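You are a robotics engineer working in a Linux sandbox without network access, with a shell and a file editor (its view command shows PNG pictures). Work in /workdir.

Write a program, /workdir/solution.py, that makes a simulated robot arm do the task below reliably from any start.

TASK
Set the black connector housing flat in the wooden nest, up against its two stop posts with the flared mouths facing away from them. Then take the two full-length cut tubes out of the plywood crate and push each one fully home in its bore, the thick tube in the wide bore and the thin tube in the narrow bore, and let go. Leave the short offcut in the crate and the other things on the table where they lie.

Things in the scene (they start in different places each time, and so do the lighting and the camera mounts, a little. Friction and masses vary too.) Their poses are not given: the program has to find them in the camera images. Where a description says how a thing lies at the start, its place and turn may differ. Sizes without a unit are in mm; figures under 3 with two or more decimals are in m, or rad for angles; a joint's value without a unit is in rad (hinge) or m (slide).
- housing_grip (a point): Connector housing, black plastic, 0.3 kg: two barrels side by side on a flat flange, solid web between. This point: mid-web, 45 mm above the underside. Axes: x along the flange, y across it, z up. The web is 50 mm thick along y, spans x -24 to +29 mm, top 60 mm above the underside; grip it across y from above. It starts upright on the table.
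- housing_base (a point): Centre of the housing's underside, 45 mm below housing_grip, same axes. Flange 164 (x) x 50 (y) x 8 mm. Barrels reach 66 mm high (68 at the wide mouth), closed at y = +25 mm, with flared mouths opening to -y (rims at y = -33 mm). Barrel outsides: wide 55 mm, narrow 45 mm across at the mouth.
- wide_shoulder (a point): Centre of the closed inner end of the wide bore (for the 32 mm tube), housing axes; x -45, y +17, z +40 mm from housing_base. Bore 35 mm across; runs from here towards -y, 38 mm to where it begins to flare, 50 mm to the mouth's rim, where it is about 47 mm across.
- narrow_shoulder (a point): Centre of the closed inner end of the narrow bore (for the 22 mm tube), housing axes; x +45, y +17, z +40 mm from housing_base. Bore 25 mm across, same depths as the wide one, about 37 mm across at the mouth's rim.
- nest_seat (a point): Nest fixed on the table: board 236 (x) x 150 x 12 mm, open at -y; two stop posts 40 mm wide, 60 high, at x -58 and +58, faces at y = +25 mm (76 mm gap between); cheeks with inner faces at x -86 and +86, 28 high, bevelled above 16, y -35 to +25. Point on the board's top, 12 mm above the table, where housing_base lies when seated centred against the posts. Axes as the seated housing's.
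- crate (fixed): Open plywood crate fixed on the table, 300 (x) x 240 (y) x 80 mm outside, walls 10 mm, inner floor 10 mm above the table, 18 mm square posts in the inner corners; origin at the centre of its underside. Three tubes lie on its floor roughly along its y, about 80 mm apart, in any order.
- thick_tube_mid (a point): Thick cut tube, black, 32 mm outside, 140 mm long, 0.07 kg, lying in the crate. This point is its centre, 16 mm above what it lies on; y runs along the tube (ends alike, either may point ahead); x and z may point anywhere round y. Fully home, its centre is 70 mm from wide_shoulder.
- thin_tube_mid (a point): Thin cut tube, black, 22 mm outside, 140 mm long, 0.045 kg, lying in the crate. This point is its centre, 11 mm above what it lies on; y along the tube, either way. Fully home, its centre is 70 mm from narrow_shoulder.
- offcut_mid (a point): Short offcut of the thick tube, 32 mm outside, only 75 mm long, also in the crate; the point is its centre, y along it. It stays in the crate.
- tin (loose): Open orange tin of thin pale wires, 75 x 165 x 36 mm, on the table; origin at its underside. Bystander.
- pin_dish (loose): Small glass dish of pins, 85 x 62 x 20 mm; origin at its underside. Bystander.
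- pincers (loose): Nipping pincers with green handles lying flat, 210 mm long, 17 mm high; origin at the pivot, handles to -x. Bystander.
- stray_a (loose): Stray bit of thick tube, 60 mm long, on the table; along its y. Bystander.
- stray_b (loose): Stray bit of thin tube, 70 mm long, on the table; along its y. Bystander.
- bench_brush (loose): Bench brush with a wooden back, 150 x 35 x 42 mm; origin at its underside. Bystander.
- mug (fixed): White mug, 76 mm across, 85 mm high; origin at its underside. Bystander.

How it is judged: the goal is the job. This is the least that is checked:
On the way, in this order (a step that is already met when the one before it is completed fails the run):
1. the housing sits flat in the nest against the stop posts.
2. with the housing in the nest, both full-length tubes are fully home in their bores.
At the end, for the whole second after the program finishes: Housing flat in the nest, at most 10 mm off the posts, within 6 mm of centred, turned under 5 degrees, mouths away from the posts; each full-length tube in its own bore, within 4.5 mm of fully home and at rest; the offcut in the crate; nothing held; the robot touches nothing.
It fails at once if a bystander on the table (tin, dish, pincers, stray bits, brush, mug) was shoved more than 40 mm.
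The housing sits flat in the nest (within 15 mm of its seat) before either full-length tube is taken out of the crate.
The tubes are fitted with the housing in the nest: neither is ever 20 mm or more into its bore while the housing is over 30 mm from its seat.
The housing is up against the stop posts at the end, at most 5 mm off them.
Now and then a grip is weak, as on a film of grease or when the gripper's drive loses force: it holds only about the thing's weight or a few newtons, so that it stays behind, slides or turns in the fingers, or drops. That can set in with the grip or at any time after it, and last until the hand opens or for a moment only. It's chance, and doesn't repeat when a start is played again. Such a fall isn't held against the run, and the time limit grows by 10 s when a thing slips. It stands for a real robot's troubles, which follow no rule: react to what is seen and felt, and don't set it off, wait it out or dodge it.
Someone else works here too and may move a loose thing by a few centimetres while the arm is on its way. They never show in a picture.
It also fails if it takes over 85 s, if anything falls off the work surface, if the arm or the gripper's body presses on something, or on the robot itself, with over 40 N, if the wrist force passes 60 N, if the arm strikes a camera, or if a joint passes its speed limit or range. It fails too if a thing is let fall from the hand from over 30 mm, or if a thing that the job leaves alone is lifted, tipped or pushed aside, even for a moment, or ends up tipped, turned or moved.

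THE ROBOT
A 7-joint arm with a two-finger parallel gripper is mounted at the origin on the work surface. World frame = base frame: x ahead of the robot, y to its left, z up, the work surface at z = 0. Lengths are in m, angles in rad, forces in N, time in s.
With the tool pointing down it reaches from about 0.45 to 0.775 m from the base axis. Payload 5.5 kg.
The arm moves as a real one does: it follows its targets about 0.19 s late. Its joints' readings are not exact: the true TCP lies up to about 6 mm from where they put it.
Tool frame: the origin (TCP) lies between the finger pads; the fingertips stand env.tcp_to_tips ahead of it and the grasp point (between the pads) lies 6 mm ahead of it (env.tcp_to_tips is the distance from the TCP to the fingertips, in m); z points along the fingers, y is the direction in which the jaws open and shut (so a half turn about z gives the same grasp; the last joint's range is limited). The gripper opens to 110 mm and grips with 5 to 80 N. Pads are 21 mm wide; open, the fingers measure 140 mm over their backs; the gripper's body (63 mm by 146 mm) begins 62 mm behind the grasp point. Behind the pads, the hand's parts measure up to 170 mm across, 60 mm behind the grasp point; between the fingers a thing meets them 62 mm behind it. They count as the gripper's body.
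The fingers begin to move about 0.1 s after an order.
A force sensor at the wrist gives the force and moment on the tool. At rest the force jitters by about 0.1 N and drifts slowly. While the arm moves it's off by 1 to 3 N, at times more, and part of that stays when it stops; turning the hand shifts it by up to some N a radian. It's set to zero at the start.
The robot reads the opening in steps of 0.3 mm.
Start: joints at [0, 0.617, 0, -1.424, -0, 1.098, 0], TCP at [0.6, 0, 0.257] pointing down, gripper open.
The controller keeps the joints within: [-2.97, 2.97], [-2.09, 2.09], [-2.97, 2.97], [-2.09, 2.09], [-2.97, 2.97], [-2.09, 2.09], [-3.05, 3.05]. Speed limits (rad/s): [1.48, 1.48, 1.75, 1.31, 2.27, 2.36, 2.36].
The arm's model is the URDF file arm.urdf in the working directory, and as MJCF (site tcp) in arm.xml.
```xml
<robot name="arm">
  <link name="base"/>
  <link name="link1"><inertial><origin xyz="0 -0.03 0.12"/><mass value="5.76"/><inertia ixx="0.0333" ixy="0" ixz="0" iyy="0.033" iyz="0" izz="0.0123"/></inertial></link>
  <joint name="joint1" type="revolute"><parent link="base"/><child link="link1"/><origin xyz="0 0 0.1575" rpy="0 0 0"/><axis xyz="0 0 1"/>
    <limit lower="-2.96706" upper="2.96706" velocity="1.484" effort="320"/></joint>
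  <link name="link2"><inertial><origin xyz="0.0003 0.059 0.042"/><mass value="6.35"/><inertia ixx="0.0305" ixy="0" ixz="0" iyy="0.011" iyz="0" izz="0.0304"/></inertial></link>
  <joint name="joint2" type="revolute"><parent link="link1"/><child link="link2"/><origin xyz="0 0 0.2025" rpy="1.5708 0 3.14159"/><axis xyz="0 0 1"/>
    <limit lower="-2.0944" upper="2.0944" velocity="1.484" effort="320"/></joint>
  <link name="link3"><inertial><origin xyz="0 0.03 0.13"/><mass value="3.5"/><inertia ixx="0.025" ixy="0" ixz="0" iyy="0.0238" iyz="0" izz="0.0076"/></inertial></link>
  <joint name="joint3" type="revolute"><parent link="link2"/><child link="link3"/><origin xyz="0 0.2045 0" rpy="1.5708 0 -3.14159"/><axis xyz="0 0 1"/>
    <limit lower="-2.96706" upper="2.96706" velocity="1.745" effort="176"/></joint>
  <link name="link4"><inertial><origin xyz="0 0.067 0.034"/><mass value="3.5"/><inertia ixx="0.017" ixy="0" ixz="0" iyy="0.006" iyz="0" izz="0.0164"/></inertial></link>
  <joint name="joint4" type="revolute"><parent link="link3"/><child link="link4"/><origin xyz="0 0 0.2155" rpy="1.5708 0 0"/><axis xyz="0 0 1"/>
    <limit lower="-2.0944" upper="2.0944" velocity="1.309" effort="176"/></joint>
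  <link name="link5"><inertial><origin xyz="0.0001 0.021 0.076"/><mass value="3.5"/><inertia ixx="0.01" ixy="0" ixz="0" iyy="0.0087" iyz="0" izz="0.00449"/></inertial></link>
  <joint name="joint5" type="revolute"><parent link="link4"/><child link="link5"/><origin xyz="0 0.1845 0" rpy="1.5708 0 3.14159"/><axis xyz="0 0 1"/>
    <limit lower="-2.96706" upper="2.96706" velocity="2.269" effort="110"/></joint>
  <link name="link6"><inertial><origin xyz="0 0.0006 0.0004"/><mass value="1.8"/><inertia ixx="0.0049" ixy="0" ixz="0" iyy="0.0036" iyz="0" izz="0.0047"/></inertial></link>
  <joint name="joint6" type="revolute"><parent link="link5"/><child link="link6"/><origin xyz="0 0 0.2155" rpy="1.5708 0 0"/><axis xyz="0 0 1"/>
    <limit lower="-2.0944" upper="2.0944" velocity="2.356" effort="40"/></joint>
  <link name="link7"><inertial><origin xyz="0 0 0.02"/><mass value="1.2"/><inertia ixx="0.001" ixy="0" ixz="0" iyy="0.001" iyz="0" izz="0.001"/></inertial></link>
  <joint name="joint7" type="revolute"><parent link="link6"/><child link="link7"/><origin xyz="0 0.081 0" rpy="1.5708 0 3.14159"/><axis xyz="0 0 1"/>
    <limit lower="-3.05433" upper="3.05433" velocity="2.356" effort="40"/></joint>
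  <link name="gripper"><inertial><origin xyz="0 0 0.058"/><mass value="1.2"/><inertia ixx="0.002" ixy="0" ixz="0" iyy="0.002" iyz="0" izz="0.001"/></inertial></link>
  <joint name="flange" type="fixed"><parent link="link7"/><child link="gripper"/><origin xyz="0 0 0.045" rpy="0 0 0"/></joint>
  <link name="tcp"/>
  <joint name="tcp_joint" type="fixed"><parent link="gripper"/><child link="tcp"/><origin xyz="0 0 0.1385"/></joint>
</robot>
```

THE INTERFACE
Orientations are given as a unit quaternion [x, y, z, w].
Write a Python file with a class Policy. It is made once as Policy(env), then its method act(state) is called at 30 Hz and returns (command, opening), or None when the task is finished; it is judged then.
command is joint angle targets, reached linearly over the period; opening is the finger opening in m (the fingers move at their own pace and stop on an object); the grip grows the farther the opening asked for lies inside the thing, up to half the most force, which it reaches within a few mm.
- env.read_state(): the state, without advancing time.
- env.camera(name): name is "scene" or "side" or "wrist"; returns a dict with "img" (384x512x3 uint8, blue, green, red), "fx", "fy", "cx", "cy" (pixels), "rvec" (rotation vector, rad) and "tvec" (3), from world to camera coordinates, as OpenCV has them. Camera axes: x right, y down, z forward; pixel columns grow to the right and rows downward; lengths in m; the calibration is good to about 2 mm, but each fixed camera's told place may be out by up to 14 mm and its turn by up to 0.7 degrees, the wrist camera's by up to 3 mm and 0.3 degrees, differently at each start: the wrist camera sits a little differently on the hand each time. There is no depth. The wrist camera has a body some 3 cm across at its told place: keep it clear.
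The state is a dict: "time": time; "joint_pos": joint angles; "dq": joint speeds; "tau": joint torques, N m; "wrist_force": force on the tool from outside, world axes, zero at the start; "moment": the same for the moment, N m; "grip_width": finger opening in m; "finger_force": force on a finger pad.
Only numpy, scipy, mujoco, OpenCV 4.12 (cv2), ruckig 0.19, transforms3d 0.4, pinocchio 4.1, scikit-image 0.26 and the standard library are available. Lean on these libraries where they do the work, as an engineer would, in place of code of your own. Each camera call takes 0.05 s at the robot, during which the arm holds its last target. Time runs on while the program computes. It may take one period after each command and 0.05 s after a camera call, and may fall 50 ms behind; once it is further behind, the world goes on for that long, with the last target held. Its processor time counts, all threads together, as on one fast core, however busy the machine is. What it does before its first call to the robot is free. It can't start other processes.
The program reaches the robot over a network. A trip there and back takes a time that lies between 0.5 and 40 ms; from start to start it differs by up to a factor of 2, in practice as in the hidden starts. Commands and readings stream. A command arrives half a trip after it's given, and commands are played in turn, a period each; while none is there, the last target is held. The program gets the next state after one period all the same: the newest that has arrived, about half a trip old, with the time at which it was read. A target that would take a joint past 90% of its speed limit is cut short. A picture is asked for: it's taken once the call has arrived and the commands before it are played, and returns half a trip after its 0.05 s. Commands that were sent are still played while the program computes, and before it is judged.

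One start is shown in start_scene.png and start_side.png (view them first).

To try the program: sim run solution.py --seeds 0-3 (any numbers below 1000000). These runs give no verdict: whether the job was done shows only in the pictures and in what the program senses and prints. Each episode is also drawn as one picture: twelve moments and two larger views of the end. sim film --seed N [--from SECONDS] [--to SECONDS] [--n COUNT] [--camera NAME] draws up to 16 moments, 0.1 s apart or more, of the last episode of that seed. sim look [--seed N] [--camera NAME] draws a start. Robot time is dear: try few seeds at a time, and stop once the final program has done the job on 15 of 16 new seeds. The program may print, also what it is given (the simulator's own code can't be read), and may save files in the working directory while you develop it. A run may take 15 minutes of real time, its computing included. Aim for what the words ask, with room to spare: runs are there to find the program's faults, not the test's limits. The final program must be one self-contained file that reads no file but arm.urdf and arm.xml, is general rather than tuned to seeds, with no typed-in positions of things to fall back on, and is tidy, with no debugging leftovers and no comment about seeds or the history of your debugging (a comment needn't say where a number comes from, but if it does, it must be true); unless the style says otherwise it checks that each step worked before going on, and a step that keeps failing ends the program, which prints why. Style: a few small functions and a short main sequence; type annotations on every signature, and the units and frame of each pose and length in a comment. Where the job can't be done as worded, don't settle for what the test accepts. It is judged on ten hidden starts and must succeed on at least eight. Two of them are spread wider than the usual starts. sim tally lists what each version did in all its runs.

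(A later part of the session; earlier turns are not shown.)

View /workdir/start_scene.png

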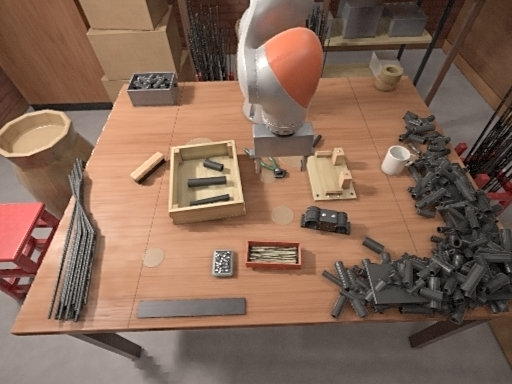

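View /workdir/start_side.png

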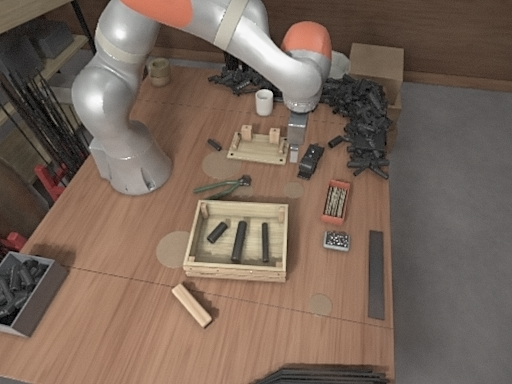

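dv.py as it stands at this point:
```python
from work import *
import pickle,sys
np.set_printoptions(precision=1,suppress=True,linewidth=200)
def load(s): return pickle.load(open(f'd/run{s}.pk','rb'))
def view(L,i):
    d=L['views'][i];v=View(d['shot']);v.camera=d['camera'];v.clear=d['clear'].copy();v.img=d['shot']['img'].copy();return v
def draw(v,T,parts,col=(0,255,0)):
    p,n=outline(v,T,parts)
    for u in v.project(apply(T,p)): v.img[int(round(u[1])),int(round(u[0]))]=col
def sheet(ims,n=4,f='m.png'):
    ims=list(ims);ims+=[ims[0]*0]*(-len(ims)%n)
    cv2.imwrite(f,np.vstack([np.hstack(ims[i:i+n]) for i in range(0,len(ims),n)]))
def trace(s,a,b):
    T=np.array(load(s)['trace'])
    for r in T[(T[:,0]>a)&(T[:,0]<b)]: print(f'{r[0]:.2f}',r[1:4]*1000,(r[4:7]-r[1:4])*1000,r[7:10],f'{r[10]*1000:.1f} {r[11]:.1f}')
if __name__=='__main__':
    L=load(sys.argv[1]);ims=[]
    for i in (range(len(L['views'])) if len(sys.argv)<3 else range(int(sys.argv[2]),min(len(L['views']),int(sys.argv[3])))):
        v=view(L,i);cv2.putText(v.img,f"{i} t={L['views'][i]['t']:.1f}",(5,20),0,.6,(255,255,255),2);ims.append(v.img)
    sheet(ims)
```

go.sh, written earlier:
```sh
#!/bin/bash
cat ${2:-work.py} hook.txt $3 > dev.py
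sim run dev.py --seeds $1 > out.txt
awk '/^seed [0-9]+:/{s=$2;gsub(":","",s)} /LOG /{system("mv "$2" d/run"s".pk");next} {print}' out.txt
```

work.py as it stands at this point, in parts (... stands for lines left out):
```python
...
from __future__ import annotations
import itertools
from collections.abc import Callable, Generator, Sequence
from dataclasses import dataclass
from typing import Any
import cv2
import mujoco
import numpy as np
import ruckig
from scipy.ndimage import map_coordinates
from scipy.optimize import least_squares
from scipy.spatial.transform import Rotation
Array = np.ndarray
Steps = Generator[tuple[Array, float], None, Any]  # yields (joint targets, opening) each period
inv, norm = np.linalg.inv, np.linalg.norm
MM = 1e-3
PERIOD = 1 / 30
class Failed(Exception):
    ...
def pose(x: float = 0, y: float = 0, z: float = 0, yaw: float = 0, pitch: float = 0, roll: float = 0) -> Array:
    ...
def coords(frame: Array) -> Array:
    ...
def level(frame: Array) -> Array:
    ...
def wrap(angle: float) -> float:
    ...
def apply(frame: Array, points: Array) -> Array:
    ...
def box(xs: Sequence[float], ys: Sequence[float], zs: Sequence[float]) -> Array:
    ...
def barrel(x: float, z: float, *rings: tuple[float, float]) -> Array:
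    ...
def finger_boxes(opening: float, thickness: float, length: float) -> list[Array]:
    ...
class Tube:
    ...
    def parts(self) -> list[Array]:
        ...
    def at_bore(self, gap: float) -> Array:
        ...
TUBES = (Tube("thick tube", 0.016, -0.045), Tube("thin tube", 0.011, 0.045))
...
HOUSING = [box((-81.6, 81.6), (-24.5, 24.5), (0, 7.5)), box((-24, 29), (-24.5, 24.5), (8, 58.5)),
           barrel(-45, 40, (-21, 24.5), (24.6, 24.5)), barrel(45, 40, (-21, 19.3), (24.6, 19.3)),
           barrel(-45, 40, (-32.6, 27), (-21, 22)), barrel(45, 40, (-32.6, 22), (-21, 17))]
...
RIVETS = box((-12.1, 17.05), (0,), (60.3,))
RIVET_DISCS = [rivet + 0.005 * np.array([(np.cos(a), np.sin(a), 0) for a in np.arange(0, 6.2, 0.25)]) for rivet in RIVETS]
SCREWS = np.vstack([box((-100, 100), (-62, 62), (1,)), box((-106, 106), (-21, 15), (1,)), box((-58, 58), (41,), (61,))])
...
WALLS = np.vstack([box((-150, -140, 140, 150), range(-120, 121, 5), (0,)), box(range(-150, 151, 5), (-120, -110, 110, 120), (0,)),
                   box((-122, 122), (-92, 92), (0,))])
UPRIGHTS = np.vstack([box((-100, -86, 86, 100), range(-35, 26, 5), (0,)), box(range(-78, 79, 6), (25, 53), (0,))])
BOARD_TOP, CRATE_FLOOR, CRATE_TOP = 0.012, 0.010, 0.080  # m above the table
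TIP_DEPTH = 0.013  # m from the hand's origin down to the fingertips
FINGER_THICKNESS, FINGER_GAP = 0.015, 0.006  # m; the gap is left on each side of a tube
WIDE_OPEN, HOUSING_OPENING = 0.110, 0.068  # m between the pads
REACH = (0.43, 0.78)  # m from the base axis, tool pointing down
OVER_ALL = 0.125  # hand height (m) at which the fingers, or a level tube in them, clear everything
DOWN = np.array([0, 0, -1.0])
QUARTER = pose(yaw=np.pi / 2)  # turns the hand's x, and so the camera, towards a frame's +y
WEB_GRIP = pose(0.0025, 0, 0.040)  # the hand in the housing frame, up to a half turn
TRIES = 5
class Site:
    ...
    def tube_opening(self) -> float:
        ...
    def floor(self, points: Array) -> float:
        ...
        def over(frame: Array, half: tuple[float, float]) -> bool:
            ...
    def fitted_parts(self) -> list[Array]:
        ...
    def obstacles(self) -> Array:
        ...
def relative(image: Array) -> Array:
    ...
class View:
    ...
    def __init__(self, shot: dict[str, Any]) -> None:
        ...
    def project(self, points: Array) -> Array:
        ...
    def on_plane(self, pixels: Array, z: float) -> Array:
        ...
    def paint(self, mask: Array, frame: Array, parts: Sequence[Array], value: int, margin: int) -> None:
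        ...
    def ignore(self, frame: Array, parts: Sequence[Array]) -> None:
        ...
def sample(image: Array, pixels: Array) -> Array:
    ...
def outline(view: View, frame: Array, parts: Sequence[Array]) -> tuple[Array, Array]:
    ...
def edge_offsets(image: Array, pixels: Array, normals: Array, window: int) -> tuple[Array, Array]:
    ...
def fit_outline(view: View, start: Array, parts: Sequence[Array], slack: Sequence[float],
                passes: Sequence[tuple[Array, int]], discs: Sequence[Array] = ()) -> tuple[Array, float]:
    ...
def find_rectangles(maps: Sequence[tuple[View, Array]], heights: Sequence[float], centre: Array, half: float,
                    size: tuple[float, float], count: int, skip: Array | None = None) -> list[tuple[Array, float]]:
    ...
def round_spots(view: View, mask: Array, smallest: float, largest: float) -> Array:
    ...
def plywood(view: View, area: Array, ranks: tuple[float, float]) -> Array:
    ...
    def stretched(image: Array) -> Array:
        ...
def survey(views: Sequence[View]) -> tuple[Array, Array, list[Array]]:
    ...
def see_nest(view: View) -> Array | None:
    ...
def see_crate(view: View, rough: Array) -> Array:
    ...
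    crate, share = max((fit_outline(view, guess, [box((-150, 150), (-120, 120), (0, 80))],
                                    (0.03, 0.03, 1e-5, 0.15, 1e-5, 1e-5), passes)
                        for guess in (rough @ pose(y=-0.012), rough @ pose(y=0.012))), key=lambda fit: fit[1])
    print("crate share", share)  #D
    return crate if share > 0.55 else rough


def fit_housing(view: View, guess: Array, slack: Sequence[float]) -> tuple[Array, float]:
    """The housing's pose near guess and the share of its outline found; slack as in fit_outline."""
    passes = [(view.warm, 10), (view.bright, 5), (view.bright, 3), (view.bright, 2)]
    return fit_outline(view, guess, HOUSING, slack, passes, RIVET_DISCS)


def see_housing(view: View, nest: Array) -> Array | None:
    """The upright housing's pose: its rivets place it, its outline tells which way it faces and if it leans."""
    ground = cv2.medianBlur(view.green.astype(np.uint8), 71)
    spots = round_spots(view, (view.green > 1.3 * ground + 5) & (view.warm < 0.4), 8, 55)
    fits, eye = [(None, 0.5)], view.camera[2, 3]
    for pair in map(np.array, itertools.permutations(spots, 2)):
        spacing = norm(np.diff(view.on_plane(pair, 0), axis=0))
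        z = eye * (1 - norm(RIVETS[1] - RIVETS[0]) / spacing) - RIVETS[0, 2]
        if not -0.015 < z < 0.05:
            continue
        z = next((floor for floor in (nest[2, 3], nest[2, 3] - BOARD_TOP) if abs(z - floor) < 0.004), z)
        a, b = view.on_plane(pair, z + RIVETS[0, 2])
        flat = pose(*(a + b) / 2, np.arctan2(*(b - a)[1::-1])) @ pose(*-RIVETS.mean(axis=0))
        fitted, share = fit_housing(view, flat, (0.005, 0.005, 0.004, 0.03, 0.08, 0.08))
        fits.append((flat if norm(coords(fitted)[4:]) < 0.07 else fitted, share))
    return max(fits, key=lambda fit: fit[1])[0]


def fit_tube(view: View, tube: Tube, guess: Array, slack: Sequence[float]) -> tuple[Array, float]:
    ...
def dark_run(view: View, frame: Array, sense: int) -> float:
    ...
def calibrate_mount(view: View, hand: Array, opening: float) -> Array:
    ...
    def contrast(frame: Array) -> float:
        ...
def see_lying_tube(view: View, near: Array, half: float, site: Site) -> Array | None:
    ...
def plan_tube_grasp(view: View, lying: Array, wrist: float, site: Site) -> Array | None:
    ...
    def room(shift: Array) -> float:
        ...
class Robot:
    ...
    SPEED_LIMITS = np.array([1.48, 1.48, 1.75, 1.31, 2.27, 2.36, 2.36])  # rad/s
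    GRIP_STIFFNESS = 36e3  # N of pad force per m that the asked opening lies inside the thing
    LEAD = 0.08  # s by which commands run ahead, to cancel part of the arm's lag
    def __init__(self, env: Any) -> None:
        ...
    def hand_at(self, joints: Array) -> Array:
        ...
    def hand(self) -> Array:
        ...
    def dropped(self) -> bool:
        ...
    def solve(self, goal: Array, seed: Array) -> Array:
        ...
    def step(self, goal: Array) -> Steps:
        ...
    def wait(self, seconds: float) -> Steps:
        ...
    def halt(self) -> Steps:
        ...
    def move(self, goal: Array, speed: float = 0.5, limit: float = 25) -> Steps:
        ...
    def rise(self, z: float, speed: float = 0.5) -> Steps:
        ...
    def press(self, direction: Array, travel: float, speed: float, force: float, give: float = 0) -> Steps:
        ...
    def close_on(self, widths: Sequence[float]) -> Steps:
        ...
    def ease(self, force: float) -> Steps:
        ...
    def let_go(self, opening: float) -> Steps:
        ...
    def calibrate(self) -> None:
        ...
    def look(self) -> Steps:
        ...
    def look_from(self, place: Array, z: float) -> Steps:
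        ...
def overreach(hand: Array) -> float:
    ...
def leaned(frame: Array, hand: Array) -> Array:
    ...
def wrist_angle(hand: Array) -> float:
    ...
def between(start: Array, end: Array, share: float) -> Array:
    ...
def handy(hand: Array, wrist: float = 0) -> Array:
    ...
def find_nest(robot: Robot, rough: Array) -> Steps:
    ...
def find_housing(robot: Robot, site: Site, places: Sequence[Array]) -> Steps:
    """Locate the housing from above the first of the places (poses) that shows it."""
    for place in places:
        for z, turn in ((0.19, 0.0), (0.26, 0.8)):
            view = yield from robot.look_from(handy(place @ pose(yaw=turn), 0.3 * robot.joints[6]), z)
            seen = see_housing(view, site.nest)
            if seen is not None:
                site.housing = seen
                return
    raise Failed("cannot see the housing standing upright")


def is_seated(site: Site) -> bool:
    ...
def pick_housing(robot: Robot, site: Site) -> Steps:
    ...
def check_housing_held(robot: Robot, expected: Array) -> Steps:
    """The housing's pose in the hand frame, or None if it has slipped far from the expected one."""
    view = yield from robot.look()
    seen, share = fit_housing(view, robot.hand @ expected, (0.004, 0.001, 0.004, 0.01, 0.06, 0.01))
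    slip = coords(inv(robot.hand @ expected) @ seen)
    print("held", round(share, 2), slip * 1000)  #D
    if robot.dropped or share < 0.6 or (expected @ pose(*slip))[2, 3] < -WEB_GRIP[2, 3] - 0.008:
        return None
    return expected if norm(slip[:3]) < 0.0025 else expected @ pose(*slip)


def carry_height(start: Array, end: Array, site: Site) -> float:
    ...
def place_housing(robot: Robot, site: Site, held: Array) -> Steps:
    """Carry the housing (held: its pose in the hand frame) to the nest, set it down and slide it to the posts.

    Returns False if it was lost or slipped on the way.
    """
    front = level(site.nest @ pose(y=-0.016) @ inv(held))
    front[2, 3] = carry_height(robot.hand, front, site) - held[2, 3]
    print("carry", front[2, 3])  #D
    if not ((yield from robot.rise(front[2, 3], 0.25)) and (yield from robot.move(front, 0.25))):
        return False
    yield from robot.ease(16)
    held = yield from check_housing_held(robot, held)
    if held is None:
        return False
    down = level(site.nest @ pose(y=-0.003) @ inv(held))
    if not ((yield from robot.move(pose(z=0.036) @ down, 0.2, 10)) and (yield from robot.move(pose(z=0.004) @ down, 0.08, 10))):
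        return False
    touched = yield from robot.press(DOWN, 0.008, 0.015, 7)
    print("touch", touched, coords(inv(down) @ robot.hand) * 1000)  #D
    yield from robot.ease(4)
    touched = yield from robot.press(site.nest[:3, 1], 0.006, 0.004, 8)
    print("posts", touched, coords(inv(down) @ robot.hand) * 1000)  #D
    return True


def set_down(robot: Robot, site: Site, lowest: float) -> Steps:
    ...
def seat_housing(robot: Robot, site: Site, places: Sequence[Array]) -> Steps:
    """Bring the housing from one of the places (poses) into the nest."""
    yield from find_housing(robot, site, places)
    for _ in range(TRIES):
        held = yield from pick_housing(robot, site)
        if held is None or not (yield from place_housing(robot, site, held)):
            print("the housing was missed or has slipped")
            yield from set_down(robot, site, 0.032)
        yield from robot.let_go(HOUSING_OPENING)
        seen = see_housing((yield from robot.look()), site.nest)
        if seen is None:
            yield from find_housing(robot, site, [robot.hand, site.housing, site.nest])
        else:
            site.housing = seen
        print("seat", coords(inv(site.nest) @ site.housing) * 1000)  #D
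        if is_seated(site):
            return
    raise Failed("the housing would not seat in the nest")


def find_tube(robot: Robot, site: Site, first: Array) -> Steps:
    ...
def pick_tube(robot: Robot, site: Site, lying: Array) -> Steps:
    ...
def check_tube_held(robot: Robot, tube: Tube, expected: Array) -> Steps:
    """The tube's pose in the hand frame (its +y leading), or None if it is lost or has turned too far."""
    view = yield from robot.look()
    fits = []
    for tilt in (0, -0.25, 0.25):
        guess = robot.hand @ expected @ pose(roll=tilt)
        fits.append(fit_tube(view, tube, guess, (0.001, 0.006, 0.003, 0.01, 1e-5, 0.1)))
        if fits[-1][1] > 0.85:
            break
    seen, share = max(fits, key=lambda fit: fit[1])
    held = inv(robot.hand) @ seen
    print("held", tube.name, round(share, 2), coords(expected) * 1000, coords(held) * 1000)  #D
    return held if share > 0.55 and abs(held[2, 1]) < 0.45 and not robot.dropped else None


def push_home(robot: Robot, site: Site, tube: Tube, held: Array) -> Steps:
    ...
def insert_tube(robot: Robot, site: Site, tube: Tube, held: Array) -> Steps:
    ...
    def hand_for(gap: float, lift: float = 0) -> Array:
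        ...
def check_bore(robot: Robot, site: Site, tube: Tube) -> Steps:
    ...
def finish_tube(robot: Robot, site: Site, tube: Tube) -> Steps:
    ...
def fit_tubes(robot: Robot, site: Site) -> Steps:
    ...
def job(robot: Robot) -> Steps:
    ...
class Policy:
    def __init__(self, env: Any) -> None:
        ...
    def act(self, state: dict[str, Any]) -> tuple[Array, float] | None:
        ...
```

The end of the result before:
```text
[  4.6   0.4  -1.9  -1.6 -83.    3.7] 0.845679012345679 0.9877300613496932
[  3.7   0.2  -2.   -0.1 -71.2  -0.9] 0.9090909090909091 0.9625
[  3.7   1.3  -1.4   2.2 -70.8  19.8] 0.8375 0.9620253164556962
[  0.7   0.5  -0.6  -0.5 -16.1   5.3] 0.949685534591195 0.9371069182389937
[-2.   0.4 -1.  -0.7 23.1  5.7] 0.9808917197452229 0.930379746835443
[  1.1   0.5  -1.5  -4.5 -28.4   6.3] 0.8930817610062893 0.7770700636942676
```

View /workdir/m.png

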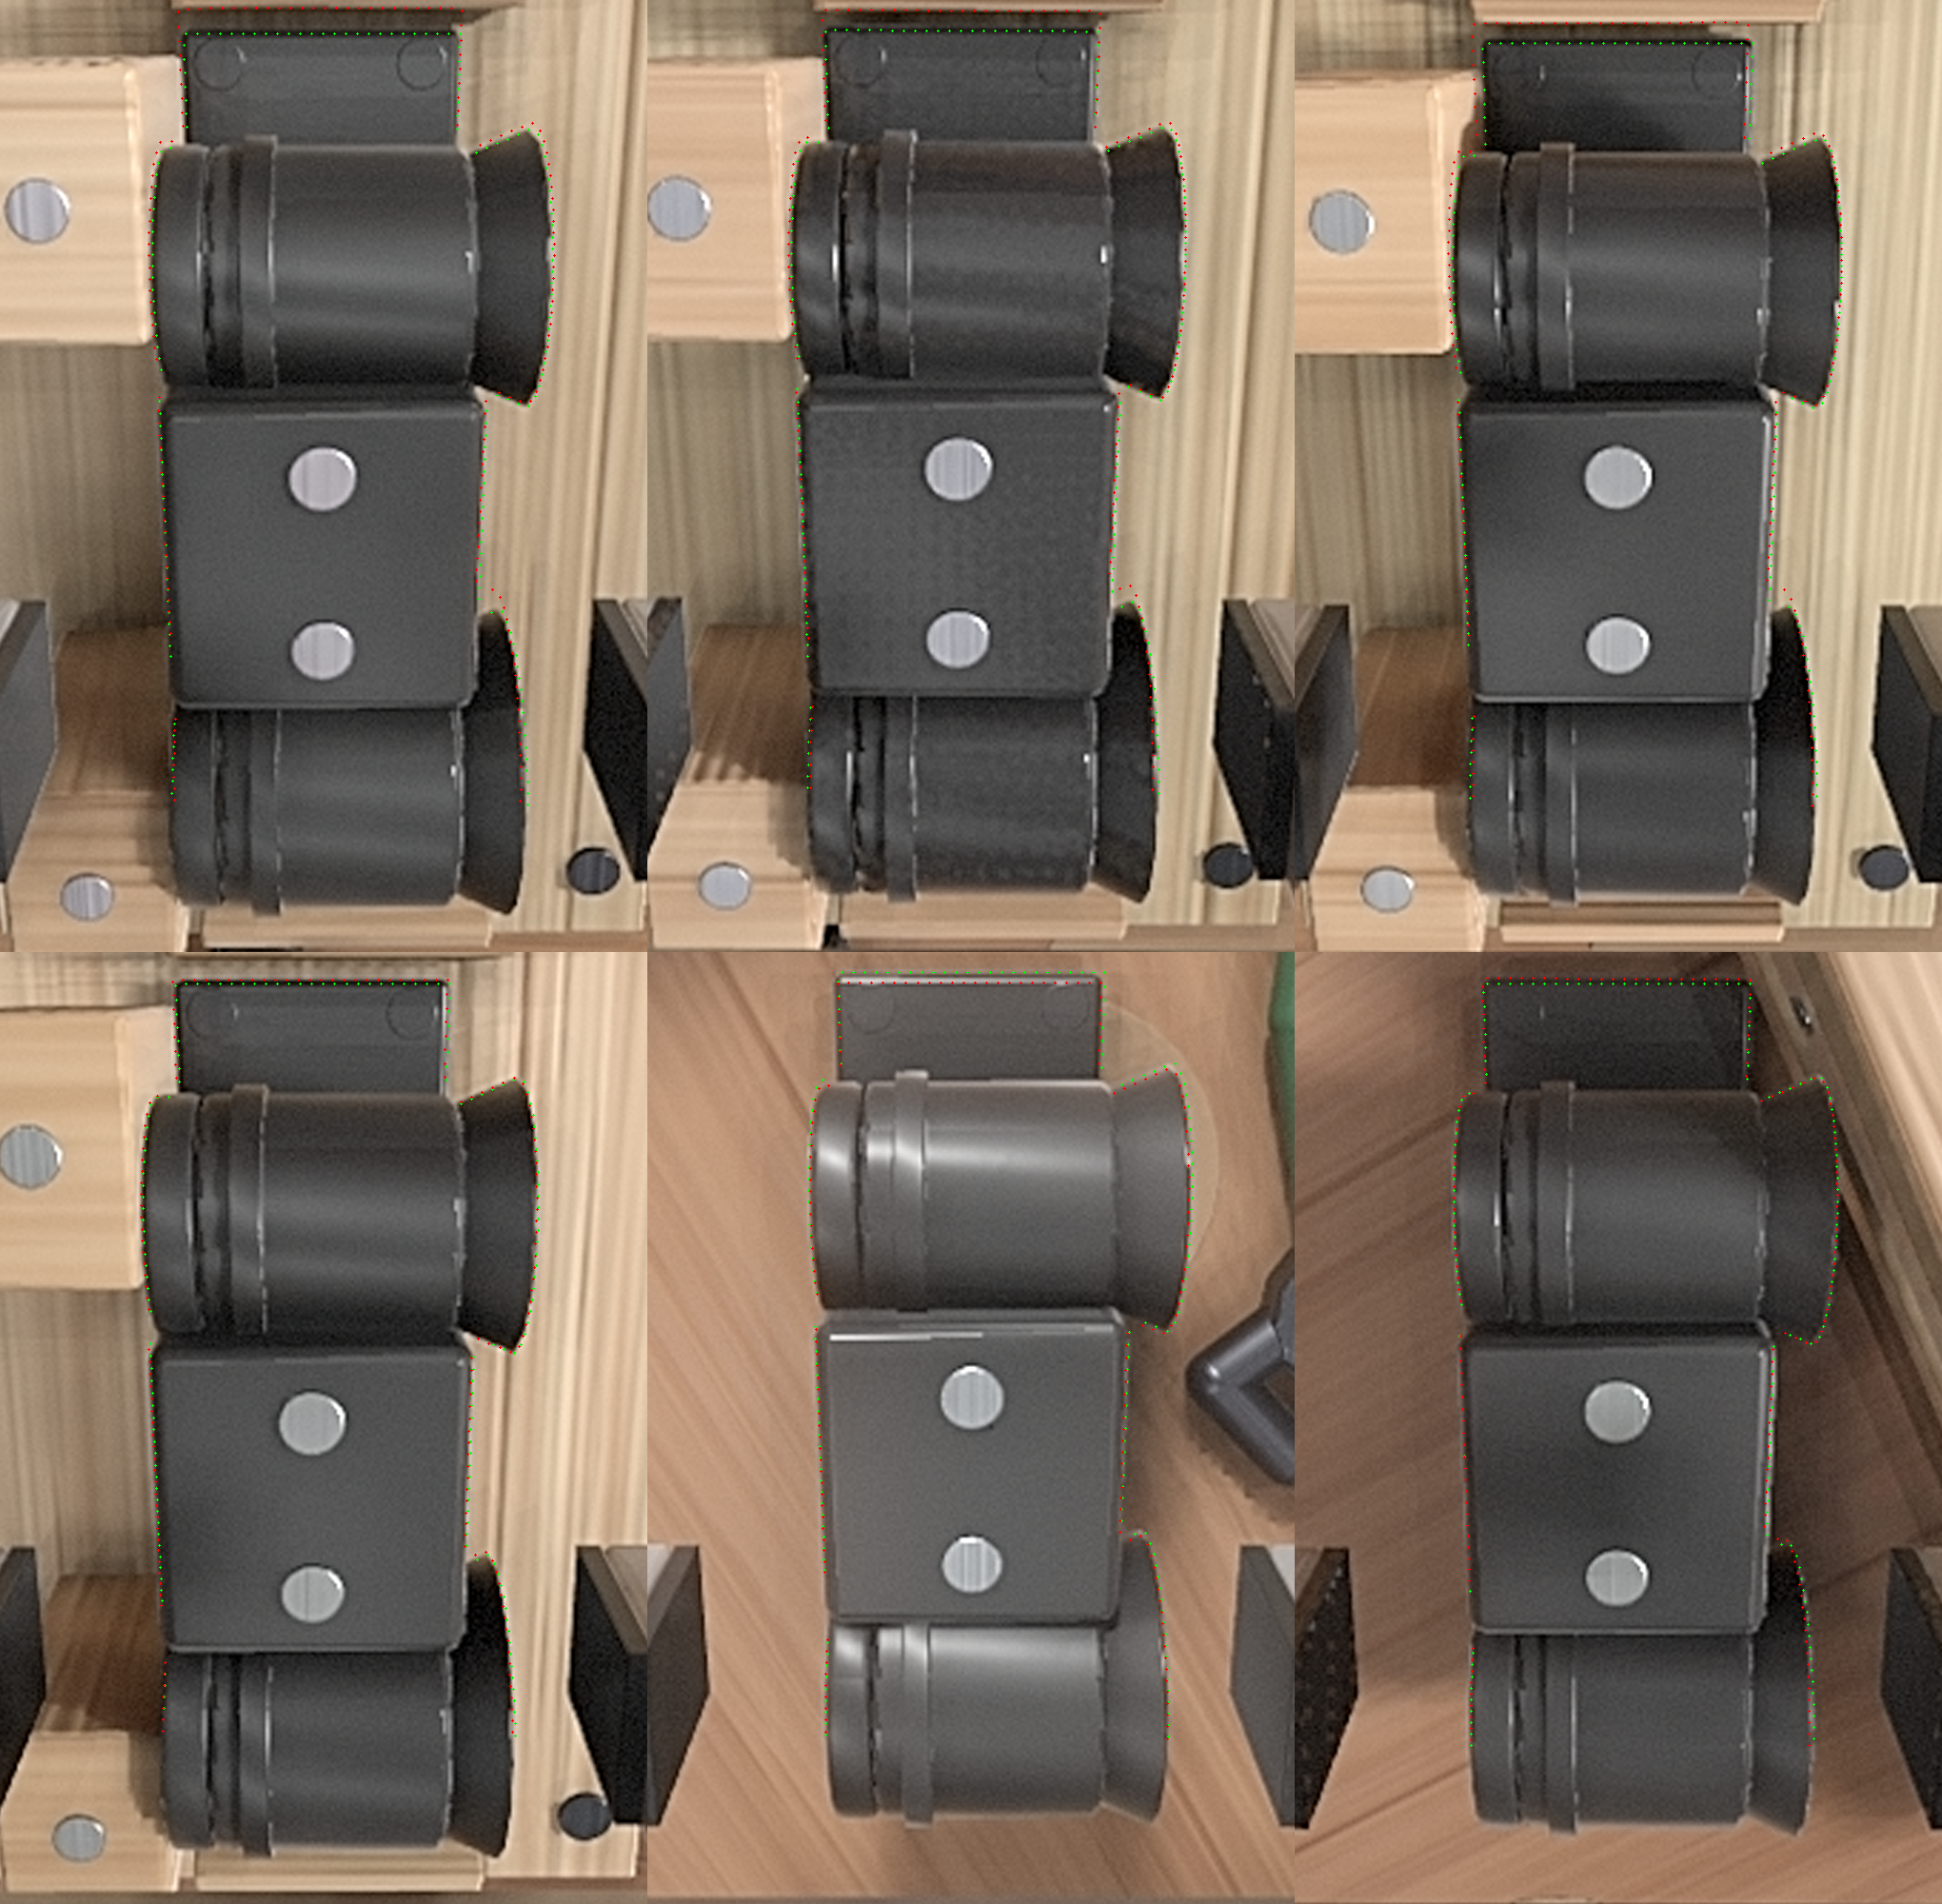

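```bash
cd /workdir; python - <<'E'
s=open('work.py').read()
def rep(a,b):
    global s
    assert s.count(a)==1,(s.count(a),a);s=s.replace(a,b)
def btw(a,b,new):
    global s
    i=s.index(a);j=s.index(b,i);s=s[:i]+new+s[j:]
btw("def fit_housing","def see_housing",'''def fit_housing(view: View, guess: Array, slack: Sequence[float]) -> tuple[Array, float]:
    """The housing's pose and the share of its outline found: guess itself, unless a pose within slack fits far better."""
    passes = [(view.tint, 12), (view.tint, 6), (view.bright, 4), (view.bright, 3), (view.bright, 2)]
    _, as_guessed = fit_outline(view, guess, HOUSING, (0.0003,) * 3 + (0.003,) * 3, passes[-2:], RIVET_DISCS)
    if as_guessed > 0.75:
        return guess, as_guessed
    fitted, share = fit_outline(view, guess, HOUSING, slack, passes, RIVET_DISCS)
    return (fitted, share) if share > as_guessed + 0.15 else (guess, as_guessed)


''')
btw("        fitted, share = fit_housing(view, flat","    return max(fits",'''        fits.append(fit_housing(view, flat, (0.005, 0.005, 0.006, 0.03, 0.1, 0.1)))
    print("  hfits", [round(f[1], 2) for f in fits[1:]])  #D
''')
rep("    return expected if norm(slip[:3]) < 0.0025 else expected @ pose(*slip)\n","    return held\n")
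rep("    slip = coords(inv(robot.hand @ expected) @ seen)\n    print(\"held\", round(share, 2), slip * 1000)","    held = inv(robot.hand) @ seen\n    print(\"held\", round(share, 2), coords(inv(expected) @ held) * 1000)")
rep("(expected @ pose(*slip))[2, 3] < -WEB_GRIP[2, 3] - 0.008","held[2, 3] < -WEB_GRIP[2, 3] - 0.010")
rep("robot.move(pose(z=0.004) @ down, 0.08, 10)","robot.move(pose(z=0.007) @ down, 0.08, 10)")
rep("robot.press(DOWN, 0.008, 0.015, 7)","robot.press(DOWN, 0.012, 0.02, 7)")
btw("        seen = see_housing((yield from robot.look()), site.nest)\n        if seen is None:\n            yield from find_housing","        print(\"seat\"",'''        yield from find_housing(robot, site, [robot.hand @ QUARTER, site.housing @ QUARTER, site.nest @ QUARTER])
''')
rep("for z, turn in ((0.19, 0.0), (0.26, 0.8)):\n            view = yield from robot.look_from(handy(place @ pose(yaw=turn), 0.3 * robot.joints[6]), z)",
    "for z, turn in ((0.19, 0.0), (0.26, 0.8)):\n            view = yield from robot.look_from(handy(place @ pose(yaw=turn)) @ pose(-0.02), z)")
open('work.py','w').write(s)
E
cat > t8.py <<'E'
from dv import *
for s in (2,4,5,7,8,9,10,11,12,13):
    L=load(s);T=np.array(L['trace']);n=L['site'][1];out=[]
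    loc=apply(inv(n),T[:,1:4]);m=(abs(loc[:,0])>.03)&(abs(loc[:,0])<.06)&(loc[:,2]<.05)&(loc[:,1]>-.112)&(loc[:,1]<-.057)&(T[:,11]>5)
    for side in (1,-1):
        k=m&(loc[:,0]*side>0);F=(T[k,7:10]-T[k,7:10][:4].mean(0))@n[:3,:3];out.append(abs(F).max(0))
    print(s,*out)
E
python t8.py
cat > inj.txt <<'E'

# fault injection: (which grip, seconds after the grip, periods open, extra opening)
_PLAN={0:[(1,1.9,6,.004)],1:[(2,2.0,6,.004)],2:[(1,1.3,6,.004),(4,2.6,6,.004)],3:[(2,0.3,6,.004),(4,5.0,6,.004)],4:[(1,2.4,6,.004),(3,2.3,2,.0002)],5:[(2,6.9,9,.004),(1,1.5,2,.0002)],6:[(3,2.3,6,.004)],7:[(2,6.0,6,.004),(1,2.8,6,.004)]}
_S={'n':0,'t':None,'k':0,'plan':None}
_A2=Policy.act
def _act2(s,st):
    r=_A2(s,st);R=s.robot
    if r is None: return r
    if _S['plan'] is None:
        while True:
            for k in _PLAN:
                try: _os.close(_os.open(f'd/lock{k}',_os.O_CREAT|_os.O_EXCL));_S['plan']=list(_PLAN[k]);break
                except FileExistsError: pass
            break
        print('PLAN',_S['plan'])
    if R.held_width and _S['t'] is None: _S['t']=st['time'];_S['n']+=1
    if not R.held_width: _S['t']=None
    for p in _S['plan']:
        if _S['t'] is not None and p[0]==_S['n'] and st['time']>_S['t']+p[1]:
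            _S['plan'].remove(p);_S['k']=p[2];_S['w']=round(R.held_width/.002+.3)*.002+p[3];print('INJECT',p,R.hand[:3,3]*1000);break
    if _S['k']>0: _S['k']-=1;return r[0],_S['w']
    return r
Policy.act=_act2
E
rm -f d/lock*; ./go.sh 14-21 work.py inj.txt | grep -vE "cand|flat|drawn|survey|carry|printed|crate |nest \[|touch|posts" | cut -c1-150
```

```text
2 [0.8 1.8 0.8] [0.9 1.5 0.8]
4 [1.  1.5 0.8] [1.  1.6 0.8]
5 [0.6 1.9 1.1] [1.  1.5 0.9]
7 [1.2 1.5 1. ] [0.6 1.6 0.8]
8 [0.6 1.3 1.1] [1.1 1.5 0.9]
9 [0.7 1.8 1.1] [0.8 1.4 0.9]
10 [1.  1.5 1. ] [0.7 1.  0.7]
11 [0.6 1.9 0.9] [0.6 1.4 1.1]
12 [0.8 1.4 1.2] [0.7 1.8 0.9]
13 [0.7 1.9 0.8] [0.5 1.6 1. ]
seed 14: ran (51.97 s, 0.29 s of it while the program computed)
  peaks (forces smoothed over 0.04 s; joint_speed as a share of its limit): {'wrist_N': 25.97, 'joint_speed': 0.7}
    [  0.0|2] PLAN [(2, 2.0, 6, 0.004)]
    [  4.2|5]   hfits [0.51, 0.92]
    [  5.1|6]   hfits [0.28, 0.94]
    [  5.1|6] housing [432.5 155.6   4.7 -16.9   0.    0. ]
    [  7.3|7] held 0.95 [  0.   -0.2  -3.2   0.5 -31.2   4.6]
    [  9.7|8] held 0.95 [ 0. -0.  0. -0.  0. -0.]
    [ 15.6|9]   hfits [0.72, 0.38]
    [ 15.6|9] seat [ 0.4 -0.3 -0.  -1.5  0.   0. ]
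    [ 18.9|11] room 19 [0. 0. 0.] 19
    [ 21.5|12] held thick tube 0.97 [   -0.      0.     -0.  -1570.8     0.      0. ] [    0.2    -0.2     0.4 -1568.5    -0.      1.2]
    [ 22.6|12] INJECT (2, 2.0, 6, 0.004) [540.4 -73.1 125.7]
    [ 23.1|12] a tube was missed or has slipped
    [ 25.6|14] room 41 [0. 0. 0.] 41
    [ 28.2|15] held thick tube 1.0 [    0.      0.     -0.  -1570.8     0.     -0. ] [    0.2    -0.1     0.8 -1572.9    -0.     10.5]
    [ 29.6|16]   hfits [0.75, 0.41]
    [ 29.6|16] housing [ 0.8 -0.6 -0.   1.   0.   0. ]
    [ 31.3|17] held thick tube 0.97 [    0.2    -0.1     0.8 -1572.9    -0.     10.5] [    0.1     0.1    -0.3 -1571.1    -0.     -3.7]
    [ 33.9|17] insert True [-0.1  0.9 -0.1 -0.3  0.7 -1. ]
    [ 35.6|18]   hfits [0.94, 0.3]
    [ 35.6|18] bore thick tube 1.0 1 [ 1.   0.1 -3.5 11.5 -0.7 64.3] [ 0.7 -0.5 -0.   0.6  0.   0. ]
    [ 38.8|20] room 16 [0. 0. 0.] 16
    [ 41.2|21] held thin tube 1.0 [    0.      0.     -5.  -1570.8     0.     -0.1] [    0.2    -0.2    -3.5 -1569.8     0.     30.9]
    [ 43.5|22]   hfits [0.84, 0.49]
    [ 43.5|22] housing [ 0.5 -0.2 -0.  -0.5  0.   0. ]
    [ 45.2|23] held thin tube 0.99 [    0.2    -0.2    -3.5 -1569.8     0.     30.9] [    0.4    -0.1    -4.7 -1570.      0.    -18.9]
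    [ 45.8|24] held thin tube 0.99 [    0.4    -0.1    -4.7 -1570.      0.    -18.9] [    0.3    -0.1    -5.  -1570.3     0.    -15. ]
    [ 48.4|24] insert True [-0.   1.  -0.1 -0.2  0.4 -0.8]
    [ 50.2|25]   hfits [0.91, 0.3]
    [ 50.2|25] bore thick tube 1.0 1 [ 1.   0.3 -3.5  8.5 -0.5 65. ] [ 0.7 -0.4 -0.   0.5  0.   0. ]
    [ 50.6|26]   hfits [0.31, 0.91]
    [ 50.6|26] bore thin tube 0.99 -4 [  0.1   0.   -3.4 -18.8   1.2  65.1] [ 0.7 -0.5  0.   0.6  0.   0. ]
    [ 50.6|26] done: the housing is seated and both tubes are home
seed 15: stopped at 85.00 s: out of time (85.0 s, 0.42 s of it while the program computed)
  peaks (forces smoothed over 0.04 s; joint_speed as a share of its limit): {'wrist_N': 25.36, 'joint_speed': 0.7}
    [  0.0|2] PLAN [(2, 0.3, 6, 0.004), (4, 5.0, 6, 0.004)]
    [  4.0|5]   hfits [0.6, 0.98]
    [  4.8|6]   hfits [0.4, 0.85]
    [  4.8|6] housing [641.8 166.    3.6 185.7   0.    0. ]
    [  7.1|7] held 0.77 [ 0.  0.  0.  0.  0. -0.]
    [  9.4|8] held 0.76 [ 0. -0.  0.  0.  0.  0.]
    [ 15.6|9]   hfits [0.76, 0.26]
    [ 15.6|9] seat [ 0.4 -0.   0.  -0.9  0.   0. ]
    [ 18.5|11] room 18 [0. 0. 0.] 18
    [ 20.5|11] INJECT (2, 0.3, 6, 0.004) [ 467.5 -296.8   82.1]
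    [ 21.0|11] a tube was missed or has slipped
    [ 23.6|13] room 17 [0. 0. 0.] 17
    [ 26.1|14] held thick tube 0.99 [    0.      0.     -0.  -1570.8     0.      0. ] [    0.7    -0.2     1.6 -1570.4    -0.     11.9]
    [ 28.1|15]   hfits [0.9, 0.74]
    [ 28.1|15] housing [ 0.8  0.  -0.   0.1  0.   0. ]
    [ 29.7|16] held thick tube 0.99 [    0.7    -0.2     1.6 -1570.4    -0.     11.9] [    0.8     0.1     0.6 -1569.2    -0.     -2.9]
    [ 32.3|16] insert True [-0.2  1.  -0.1 -0.5  0.8 -1.1]
    [ 34.0|17]   hfits [0.32, 0.87]
    [ 34.0|17] bore thick tube 0.98 0 [ 1.3  0.  -3.6  3.2 -0.2 67.2] [ 0.7 -0.1  0.   0.2  0.   0. ]
    [ 37.0|19] room 33 [0. 0. 0.] 33
    [ 39.5|20] held thin tube 1.0 [    0.      0.     -5.  -1570.8     0.      0. ] [    0.6     0.     -3.5 -1573.4     0.     33.9]
    [ 41.5|21]   hfits [0.94, 0.61]
    [ 41.5|21] housing [0.7 0.3 0.  0.6 0.  0. ]
    [ 43.1|22] held thin tube 1.0 [    0.6     0.     -3.5 -1573.4     0.     33.9] [    0.8    -0.1    -3.6 -1571.7    -0.1    -3.6]
    [ 43.6|22] INJECT (4, 5.0, 6, 0.004) [509.8 180.9  59.1]
    [ 45.8|22] insert False [-0.  3.  0.  0. -0.  0.]
    [ 47.5|23]   hfits [0.89, 0.37]
    [ 47.5|23] bore thick tube 1.0 0 [ 1.4  0.1 -3.6  3.  -0.2 67.5] [ 0.7 -0.1  0.  -0.3  0.   0. ]
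    [ 47.9|24]   hfits [0.86, 0.35]
    [ 47.9|24] bore thin tube 0.54 24 [ -2.5 -24.2  -3.3  -5.4   0.3  61. ] [ 0.8 -0.1  0.   0.2  0.   0. ]
    [ 50.0|26] room 30 [0. 0. 0.] 30
    [ 52.5|27] held thin tube 0.99 [    0.      0.     -5.  -1570.8     0.     -0. ] [    1.2    -0.2     0.3 -1572.9    -0.    202.4]
    [ 53.5|28]   hfits [0.87, 0.57]
    [ 53.5|28] housing [0.7 0.7 0.  0.8 0.  0. ]
    [ 55.1|29] held thin tube 0.97 [    1.2    -0.2     0.3 -1572.9    -0.    202.4] [    0.9    -0.2     2.  -1573.2     0.1   178.9]
    [ 56.4|29] insert True [ -0.1 -39.9   0.   -0.5   0.6  -1.1]
    [ 58.2|30]   hfits [0.89, 0.4]
    [ 58.2|30] bore thick tube 0.99 0 [ 1.4  0.1 -3.7  2.7 -0.3 67.5] [ 0.7 -0.   0.  -2.6  0.   0. ]
    [ 58.6|31]   hfits [0.38, 0.88]
    [ 58.6|31] bore thin tube 0.62 11 [ -0.3 -10.6  -3.4 -31.9   1.9  67.4] [ 0.8 -0.1 -0.   0.2  0.   0. ]
    [ 60.6|33] room 24 [0. 0. 0.] 24
    [ 63.2|34] held thin tube 0.87 [    0.      0.      2.  -1570.8     0.    207.5] [    0.6    -0.7     2.6 -1571.9     0.2   212.2]
    [ 64.1|35]   hfits [0.53, 0.85]
    [ 64.1|35] housing [  2.7 -18.5   0.   15.9   0.    0. ]
    [ 65.8|36] held thin tube 0.91 [    0.6    -0.7     2.6 -1571.9     0.2   212.2] [    0.5    -0.8     2.9 -1570.9     0.    188.9]
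    [ 67.7|36] insert True [ -0.3 -21.3  -0.2  -0.7   1.2  -1.6]
    [ 69.6|37]   hfits [0.69, 0.87]
    [ 69.6|37] bore thick tube 0.99 1 [  5.8 -15.9  -4.2 108.2  -0.   65.9] [ -0.8 -10.1   0.  107.7   0.    0. ]
    [ 69.6|37] the thick tube is not home yet
    [ 73.0|37] insert True [-0.7 15.  -3.3 -0.6  1.7 64.8]
    [ 74.8|38]   hfits [0.87, 0.74]
    [ 74.8|38] bore thick tube 1.0 0 [ 0.  -0.9 -4.3  9.6 -0.5 69. ] [-0.7 -0.2  0.   1.6  0.   0. ]
    [ 75.5|39]   hfits [0.9, 0.37]
    [ 75.5|39] bore thin tube 0.55 23 [ -1.1  -0.4  -3.2 -10.6   0.5  61. ] [-0.7  0.  -0.  -2.8  0.   0. ]
    [ 77.5|41] room 28 [0. 0. 0.] 28
    [ 80.2|42] held thin tube 0.75 [   -0.      0.      2.  -1570.8     0.    204.6] [    0.6    -0.1     3.  -1573.2     1.2   382.3]
    [ 81.2|43]   hfits [0.95, 0.53, 0.11, 0.08]
    [ 81.2|43] housing [ -0.   -3.9  -1.8  -0.7 -20.5  13.5]
    [ 82.9|44] held thin tube 0.74 [    0.6    -0.1     3.  -1573.2     1.2   382.3] [   -0.6    -0.1     3.6 -1573.8     1.4   357.5]
    [ 84.1|44] insert True [ -0.  -41.1   0.2  -0.7   0.5  -1.4]
seed 16: ran (21.05 s, 0.13 s of it while the program computed)
  peaks (forces smoothed over 0.04 s; joint_speed as a share of its limit): {'wrist_N': 10.03, 'joint_speed': 0.7}; upsets: ['housing was moved 20 mm 
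    [  0.0|2] PLAN [(1, 1.9, 6, 0.004)]
    [  4.7|5]   hfits [0.59, 0.96]
    [  5.5|6]   hfits [0.42, 0.96]
    [  5.5|6] housing [  598.7   -67.      3.6 -1718.9     0.      0. ]
    [  7.8|7] held 0.86 [-0.  0.  0.  0.  0.  0.]
    [  9.2|7] INJECT (1, 1.9, 6, 0.004) [558.7  84.8 105.6]
    [  9.7|7] the housing was missed or has slipped
    [ 12.1|8]   hfits []
    [ 13.2|9]   hfits []
    [ 14.8|10]   hfits []
    [ 16.0|11]   hfits []
    [ 17.5|12]   hfits []
    [ 19.7|13]   hfits []
    [ 19.7|13] giving up: cannot see the housing standing upright
seed 17: ran (60.22 s, 0.31 s of it while the program computed)
  peaks (forces smoothed over 0.04 s; joint_speed as a share of its limit): {'wrist_N': 24.88, 'joint_speed': 0.7}
    [  0.0|2] PLAN [(1, 1.3, 6, 0.004), (4, 2.6, 6, 0.004)]
    [  4.1|5]   hfits [0.92, 0.54, 0.14, 0.1]
    [  6.7|6]   hfits [0.06, 0.07, 0.34, 0.8]
    [  6.7|6] housing [  458.    -57.4     3.6 -2996.5     0.      0. ]
    [  8.9|7] held 0.73 [ 0.  0. -0. -0.  0.  0.]
    [  9.7|7] INJECT (1, 1.3, 6, 0.004) [455.5 -57.7 143.6]
    [ 10.2|7] the housing was missed or has slipped
    [ 12.2|8]   hfits [0.91, 0.41]
    [ 12.2|8] seat [ -26.2 -231.1  -12.  2959.1    0.     0. ]
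    [ 13.7|9]   hfits [0.87, 0.44]
    [ 13.7|9] housing [ 466.2  -67.4    3.6 3073.2    0.     0. ]
    [ 15.9|10] held 0.77 [ 0. -0. -0.  0.  0. -0.]
    [ 19.3|11] held 0.74 [ 0.  0.  0. -0.  0.  0.]
    [ 25.3|12]   hfits [0.62, 0.55]
    [ 25.3|12] seat [ 0.9 -0.2  0.  -5.3  0.   0. ]
    [ 28.6|15] room 22 [0. 0. 0.] 22
    [ 31.1|16] held thick tube 1.0 [   -0.      0.     -0.  -1570.8     0.      0. ] [   -0.1    -0.1     1.6 -1569.9    -0.     22.1]
    [ 32.7|17]   hfits [0.22, 0.72, 0.15, 0.98]
    [ 32.7|17] housing [ 0.9 -0.5  0.  -0.2  0.   0. ]
    [ 34.4|18] held thick tube 0.99 [   -0.1    -0.1     1.6 -1569.9    -0.     22.1] [    0.1    -0.1     0.1 -1567.8    -0.      4.5]
    [ 37.0|18] insert True [-0.   0.5 -0.   0.   0.  -0. ]
    [ 38.8|19]   hfits [0.8, 0.49]
    [ 38.8|19] bore thick tube 1.0 0 [ 1.3  0.1 -3.6  3.3 -0.1 66.9] [ 0.9 -0.5 -0.   2.3  0.   0. ]
    [ 41.4|21] room 23 [0. 0. 0.] 23
    [ 43.9|22] held thin tube 1.0 [    0.      0.     -5.  -1570.8     0.      0. ] [    0.2    -0.2    -3.5 -1570.7    -0.     33.4]
    [ 45.5|23]   hfits [0.14, 0.89, 0.13, 0.66]
    [ 45.5|23] housing [  3.    1.5  -0.3  -0.  -39.9  23.5]
    [ 45.7|23] INJECT (4, 2.6, 6, 0.004) [521.1  86.  127.2]
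    [ 46.2|23] a tube was missed or has slipped
    [ 48.9|25] room 5 [0. 0. 0.] 5
    [ 51.4|26] held thin tube 0.91 [    0.      0.    -12.5 -1570.8     0.     87.9] [   -1.7    -0.1    -7.1 -1573.9    -0.5    85.2]
    [ 52.3|27]   hfits [0.86, 0.76]
    [ 52.3|27] housing [ -3.1  -1.    0.  -15.1   0.    0. ]
    [ 54.0|28] held thin tube 0.98 [   -1.7    -0.1    -7.1 -1573.9    -0.5    85.2] [    2.     -0.1    -8.8 -1571.6    -0.7    90.3]
    [ 56.6|28] insert True [-0.2  2.5 -0.1 -0.3  0.5 -0.7]
    [ 58.4|29]   hfits [0.51, 0.92]
    [ 58.4|29] bore thick tube 1.0 1 [-2.8 -0.1 -3.6  6.6 -0.3 67.9] [-3.2 -0.5  0.   1.7  0.   0. ]
    [ 58.8|30]   hfits [0.9, 0.45]
    [ 58.8|30] bore thin tube 0.93 -2 [-3.3 -0.5 -3.7 -7.8  0.6 67.9] [-3.3 -0.5  0.   2.5  0.   0. ]
    [ 58.8|30] done: the housing is seated and both tubes are home
seed 18: stopped at 10.19 s: the force at the wrist passed 60 N (10.19 s, 0.13 s of it while the program computed)
  peaks (forces smoothed over 0.04 s; joint_speed as a share of its limit): {'wrist_N': 71.67, 'joint_speed': 0.7}; upsets: ['housing was moved 35 mm 
    [  0.0|2] PLAN [(1, 2.4, 6, 0.004), (3, 2.3, 2, 0.0002)]
    [  3.7|5]   hfits [0.6, 0.84]
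    [  4.7|6]   hfits [0.17, 0.13, 0.41, 0.91]
    [  4.7|6] housing [ 711.7  153.7    4.4 1251.7    0.     0. ]
    [  6.9|7] held 0.79 [ 0.  0. -0.  0.  0.  0.]
    [  8.8|7] INJECT (1, 2.4, 6, 0.004) [576.8 299.2 106.4]
    [  9.3|8] held 0.14 [ 0.  0.  0. -0.  0.  0.]
    [  9.3|8] the housing was missed or has slipped
seed 19: ran (44.09 s, 0.31 s of it while the program computed)
  peaks (forces smoothed over 0.04 s; joint_speed as a share of its limit): {'wrist_N': 22.22, 'joint_speed': 0.7}
    [  0.0|2] PLAN [(2, 6.9, 9, 0.004), (1, 1.5, 2, 0.0002)]
    [  3.9|5]   hfits [0.59, 0.95]
    [  4.8|6]   hfits [0.47, 1.0]
    [  4.8|6] housing [ 576.1  -53.9    3.6 1214.6    0.     0. ]
    [  7.0|7] held 0.94 [-0.  0.  0.  0.  0. -0.]
    [  8.0|7] INJECT (1, 1.5, 2, 0.0002) [569.5 -12.9 105.6]
    [  9.6|8] held 0.92 [  0.8  -0.3  -3.7  -1.5 -24.5   1. ]
    [ 15.3|9]   hfits [0.82, 0.39]
    [ 15.3|9] seat [ 0.5 -0.2 -0.   1.   0.   0. ]
    [ 18.4|11] room 15 [0. 0. 0.] 15
    [ 20.9|12] held thick tube 0.97 [    0.      0.     -0.1 -1570.8     0.      0.1] [   -0.1    -0.2     1.2 -1571.2     0.      7.4]
    [ 22.9|13]   hfits [0.98, 0.76]
    [ 22.9|13] housing [ 0.9 -0.8 -0.   0.3  0.   0. ]
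    [ 24.5|14] held thick tube 0.94 [   -0.1    -0.2     1.2 -1571.2     0.      7.4] [    0.2    -0.1     0.2 -1569.8    -0.    -22. ]
    [ 27.0|14] INJECT (2, 6.9, 9, 0.004) [417.  168.5  55.4]
    [ 27.2|14] insert True [-0.1  0.9 -0.1 -0.5  0.7 -0.9]
    [ 29.0|15]   hfits [0.96, 0.41]
    [ 29.0|15] bore thick tube 1.0 0 [ 0.8  0.1 -4.   7.6 -0.5 70.2] [ 0.8 -0.5 -0.  -0.6  0.   0. ]
    [ 31.8|17] room 60 [0. 0. 0.] 60
    [ 34.3|18] held thin tube 0.99 [    0.      0.     -5.  -1570.8     0.     -0. ] [   -0.2    -0.1    -4.1 -1574.8    -0.     10.8]
    [ 36.3|19]   hfits [0.94, 0.55]
    [ 36.3|19] housing [ 0.7 -0.2 -0.  -2.   0.   0. ]
    [ 37.9|20] held thin tube 0.97 [   -0.2    -0.1    -4.1 -1574.8    -0.     10.8] [   -0.      0.1    -4.6 -1572.8    -0.    -20.4]
    [ 40.6|20] insert True [-0.1  0.9 -0.1 -0.4  0.5 -0.8]
    [ 42.4|21]   hfits [0.96, 0.43]
    [ 42.4|21] bore thick tube 1.0 0 [ 0.8  0.2 -4.1  7.8 -0.5 70.8] [ 0.7 -0.4 -0.  -0.2  0.   0. ]
    [ 42.7|22]   hfits [0.94, 0.44]
    [ 42.7|22] bore thin tube 1.0 -3 [  1.   -0.1  -3.8 -13.3   0.8  69.3] [ 0.8 -0.5 -0.  -0.7  0.   0. ]
    [ 42.7|22] done: the housing is seated and both tubes are home
seed 20: ran (66.98 s, 0.53 s of it while the program computed)
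  peaks (forces smoothed over 0.04 s; joint_speed as a share of its limit): {'wrist_N': 24.64, 'joint_speed': 0.7}; upsets: ['housing was moved 26 mm 
    [  0.0|2] PLAN [(3, 2.3, 6, 0.004)]
    [  4.5|5]   hfits [0.17, 0.08, 0.73, 0.52]
    [  7.2|6]   hfits [0.47, 0.85]
    [  7.2|6] housing [  404.3   139.3     4.7 -1672.7     0.      0. ]
    [  9.5|7] held 0.79 [ -0.6  -0.   -3.1   0.1 -10.7   7.3]
    [ 12.3|8] held 0.94 [0. 0. 0. 0. 0. 0.]
    [ 18.4|9]   hfits [0.77, 0.49]
    [ 18.4|9] seat [ 0.  -0.3 -0.  -2.8  0.   0. ]
    [ 21.3|11] room 14 [0. 0. 0.] 14
    [ 23.8|12] held thick tube 1.0 [   -0.      0.      0.  -1570.8     0.      0. ] [    0.7    -0.1     1.1 -1569.7    -0.      8.2]
    [ 25.7|13]   hfits [0.94, 0.73]
    [ 25.7|13] housing [ 0.3 -0.3  0.  -0.8  0.   0. ]
    [ 27.4|14] held thick tube 1.0 [    0.7    -0.1     1.1 -1569.7    -0.      8.2] [    1.      0.      0.  -1571.7     0.    -26.9]
    [ 30.0|14] insert True [-0.   1.1 -0.  -0.1  0.2 -0.6]
    [ 31.9|15]   hfits [0.95, 0.33]
    [ 31.9|15] bore thick tube 1.0 1 [ 0.7  0.4 -3.4  7.1 -0.5 63.7] [ 0.2 -0.3 -0.  -1.2  0.   0. ]
    [ 34.7|17] room 27 [0. 0. 0.] 27
    [ 37.2|18] held thin tube 1.0 [    0.      0.     -5.  -1570.8     0.      0. ] [    0.7    -0.2    -3.4 -1571.1     0.     10.1]
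    [ 38.7|18] INJECT (3, 2.3, 6, 0.004) [707.6 147.2 129.8]
    [ 39.2|19]   hfits [0.85, 0.84]
    [ 39.2|19] housing [ 0.1  0.3 -0.   1.2  0.   0. ]
    [ 39.4|19] a tube was missed or has slipped
    [ 44.6|25] a tube was missed or has slipped
    [ 49.8|31] a tube was missed or has slipped
    [ 55.0|37] a tube was missed or has slipped
    [ 60.1|43] a tube was missed or has slipped
    [ 65.2|49] a tube was missed or has slipped
    [ 65.7|49] giving up: cannot get the tubes into their bores
seed 21: stopped at 9.52 s: the force at the wrist passed 60 N (9.52 s, 0.12 s of it while the program computed)
  peaks (forces smoothed over 0.04 s; joint_speed as a share of its limit): {'wrist_N': 68.7, 'joint_speed': 0.7}
    [  0.0|2] PLAN [(2, 6.0, 6, 0.004), (1, 2.8, 6, 0.004)]
    [  3.6|5]   hfits [0.57, 0.94]
    [  4.5|6]   hfits [0.43, 0.96]
    [  4.5|6] housing [626.7  59.6   3.8 985.4   0.    0. ]
    [  6.8|7] held 0.85 [-0.  0.  0.  0.  0.  0.]
    [  9.0|7] INJECT (1, 2.8, 6, 0.004) [486.5 182.7 105.8]
    [  9.1|8] held 0.82 [ 0.  0. -0.  0.  0. -0.]
8 run
```

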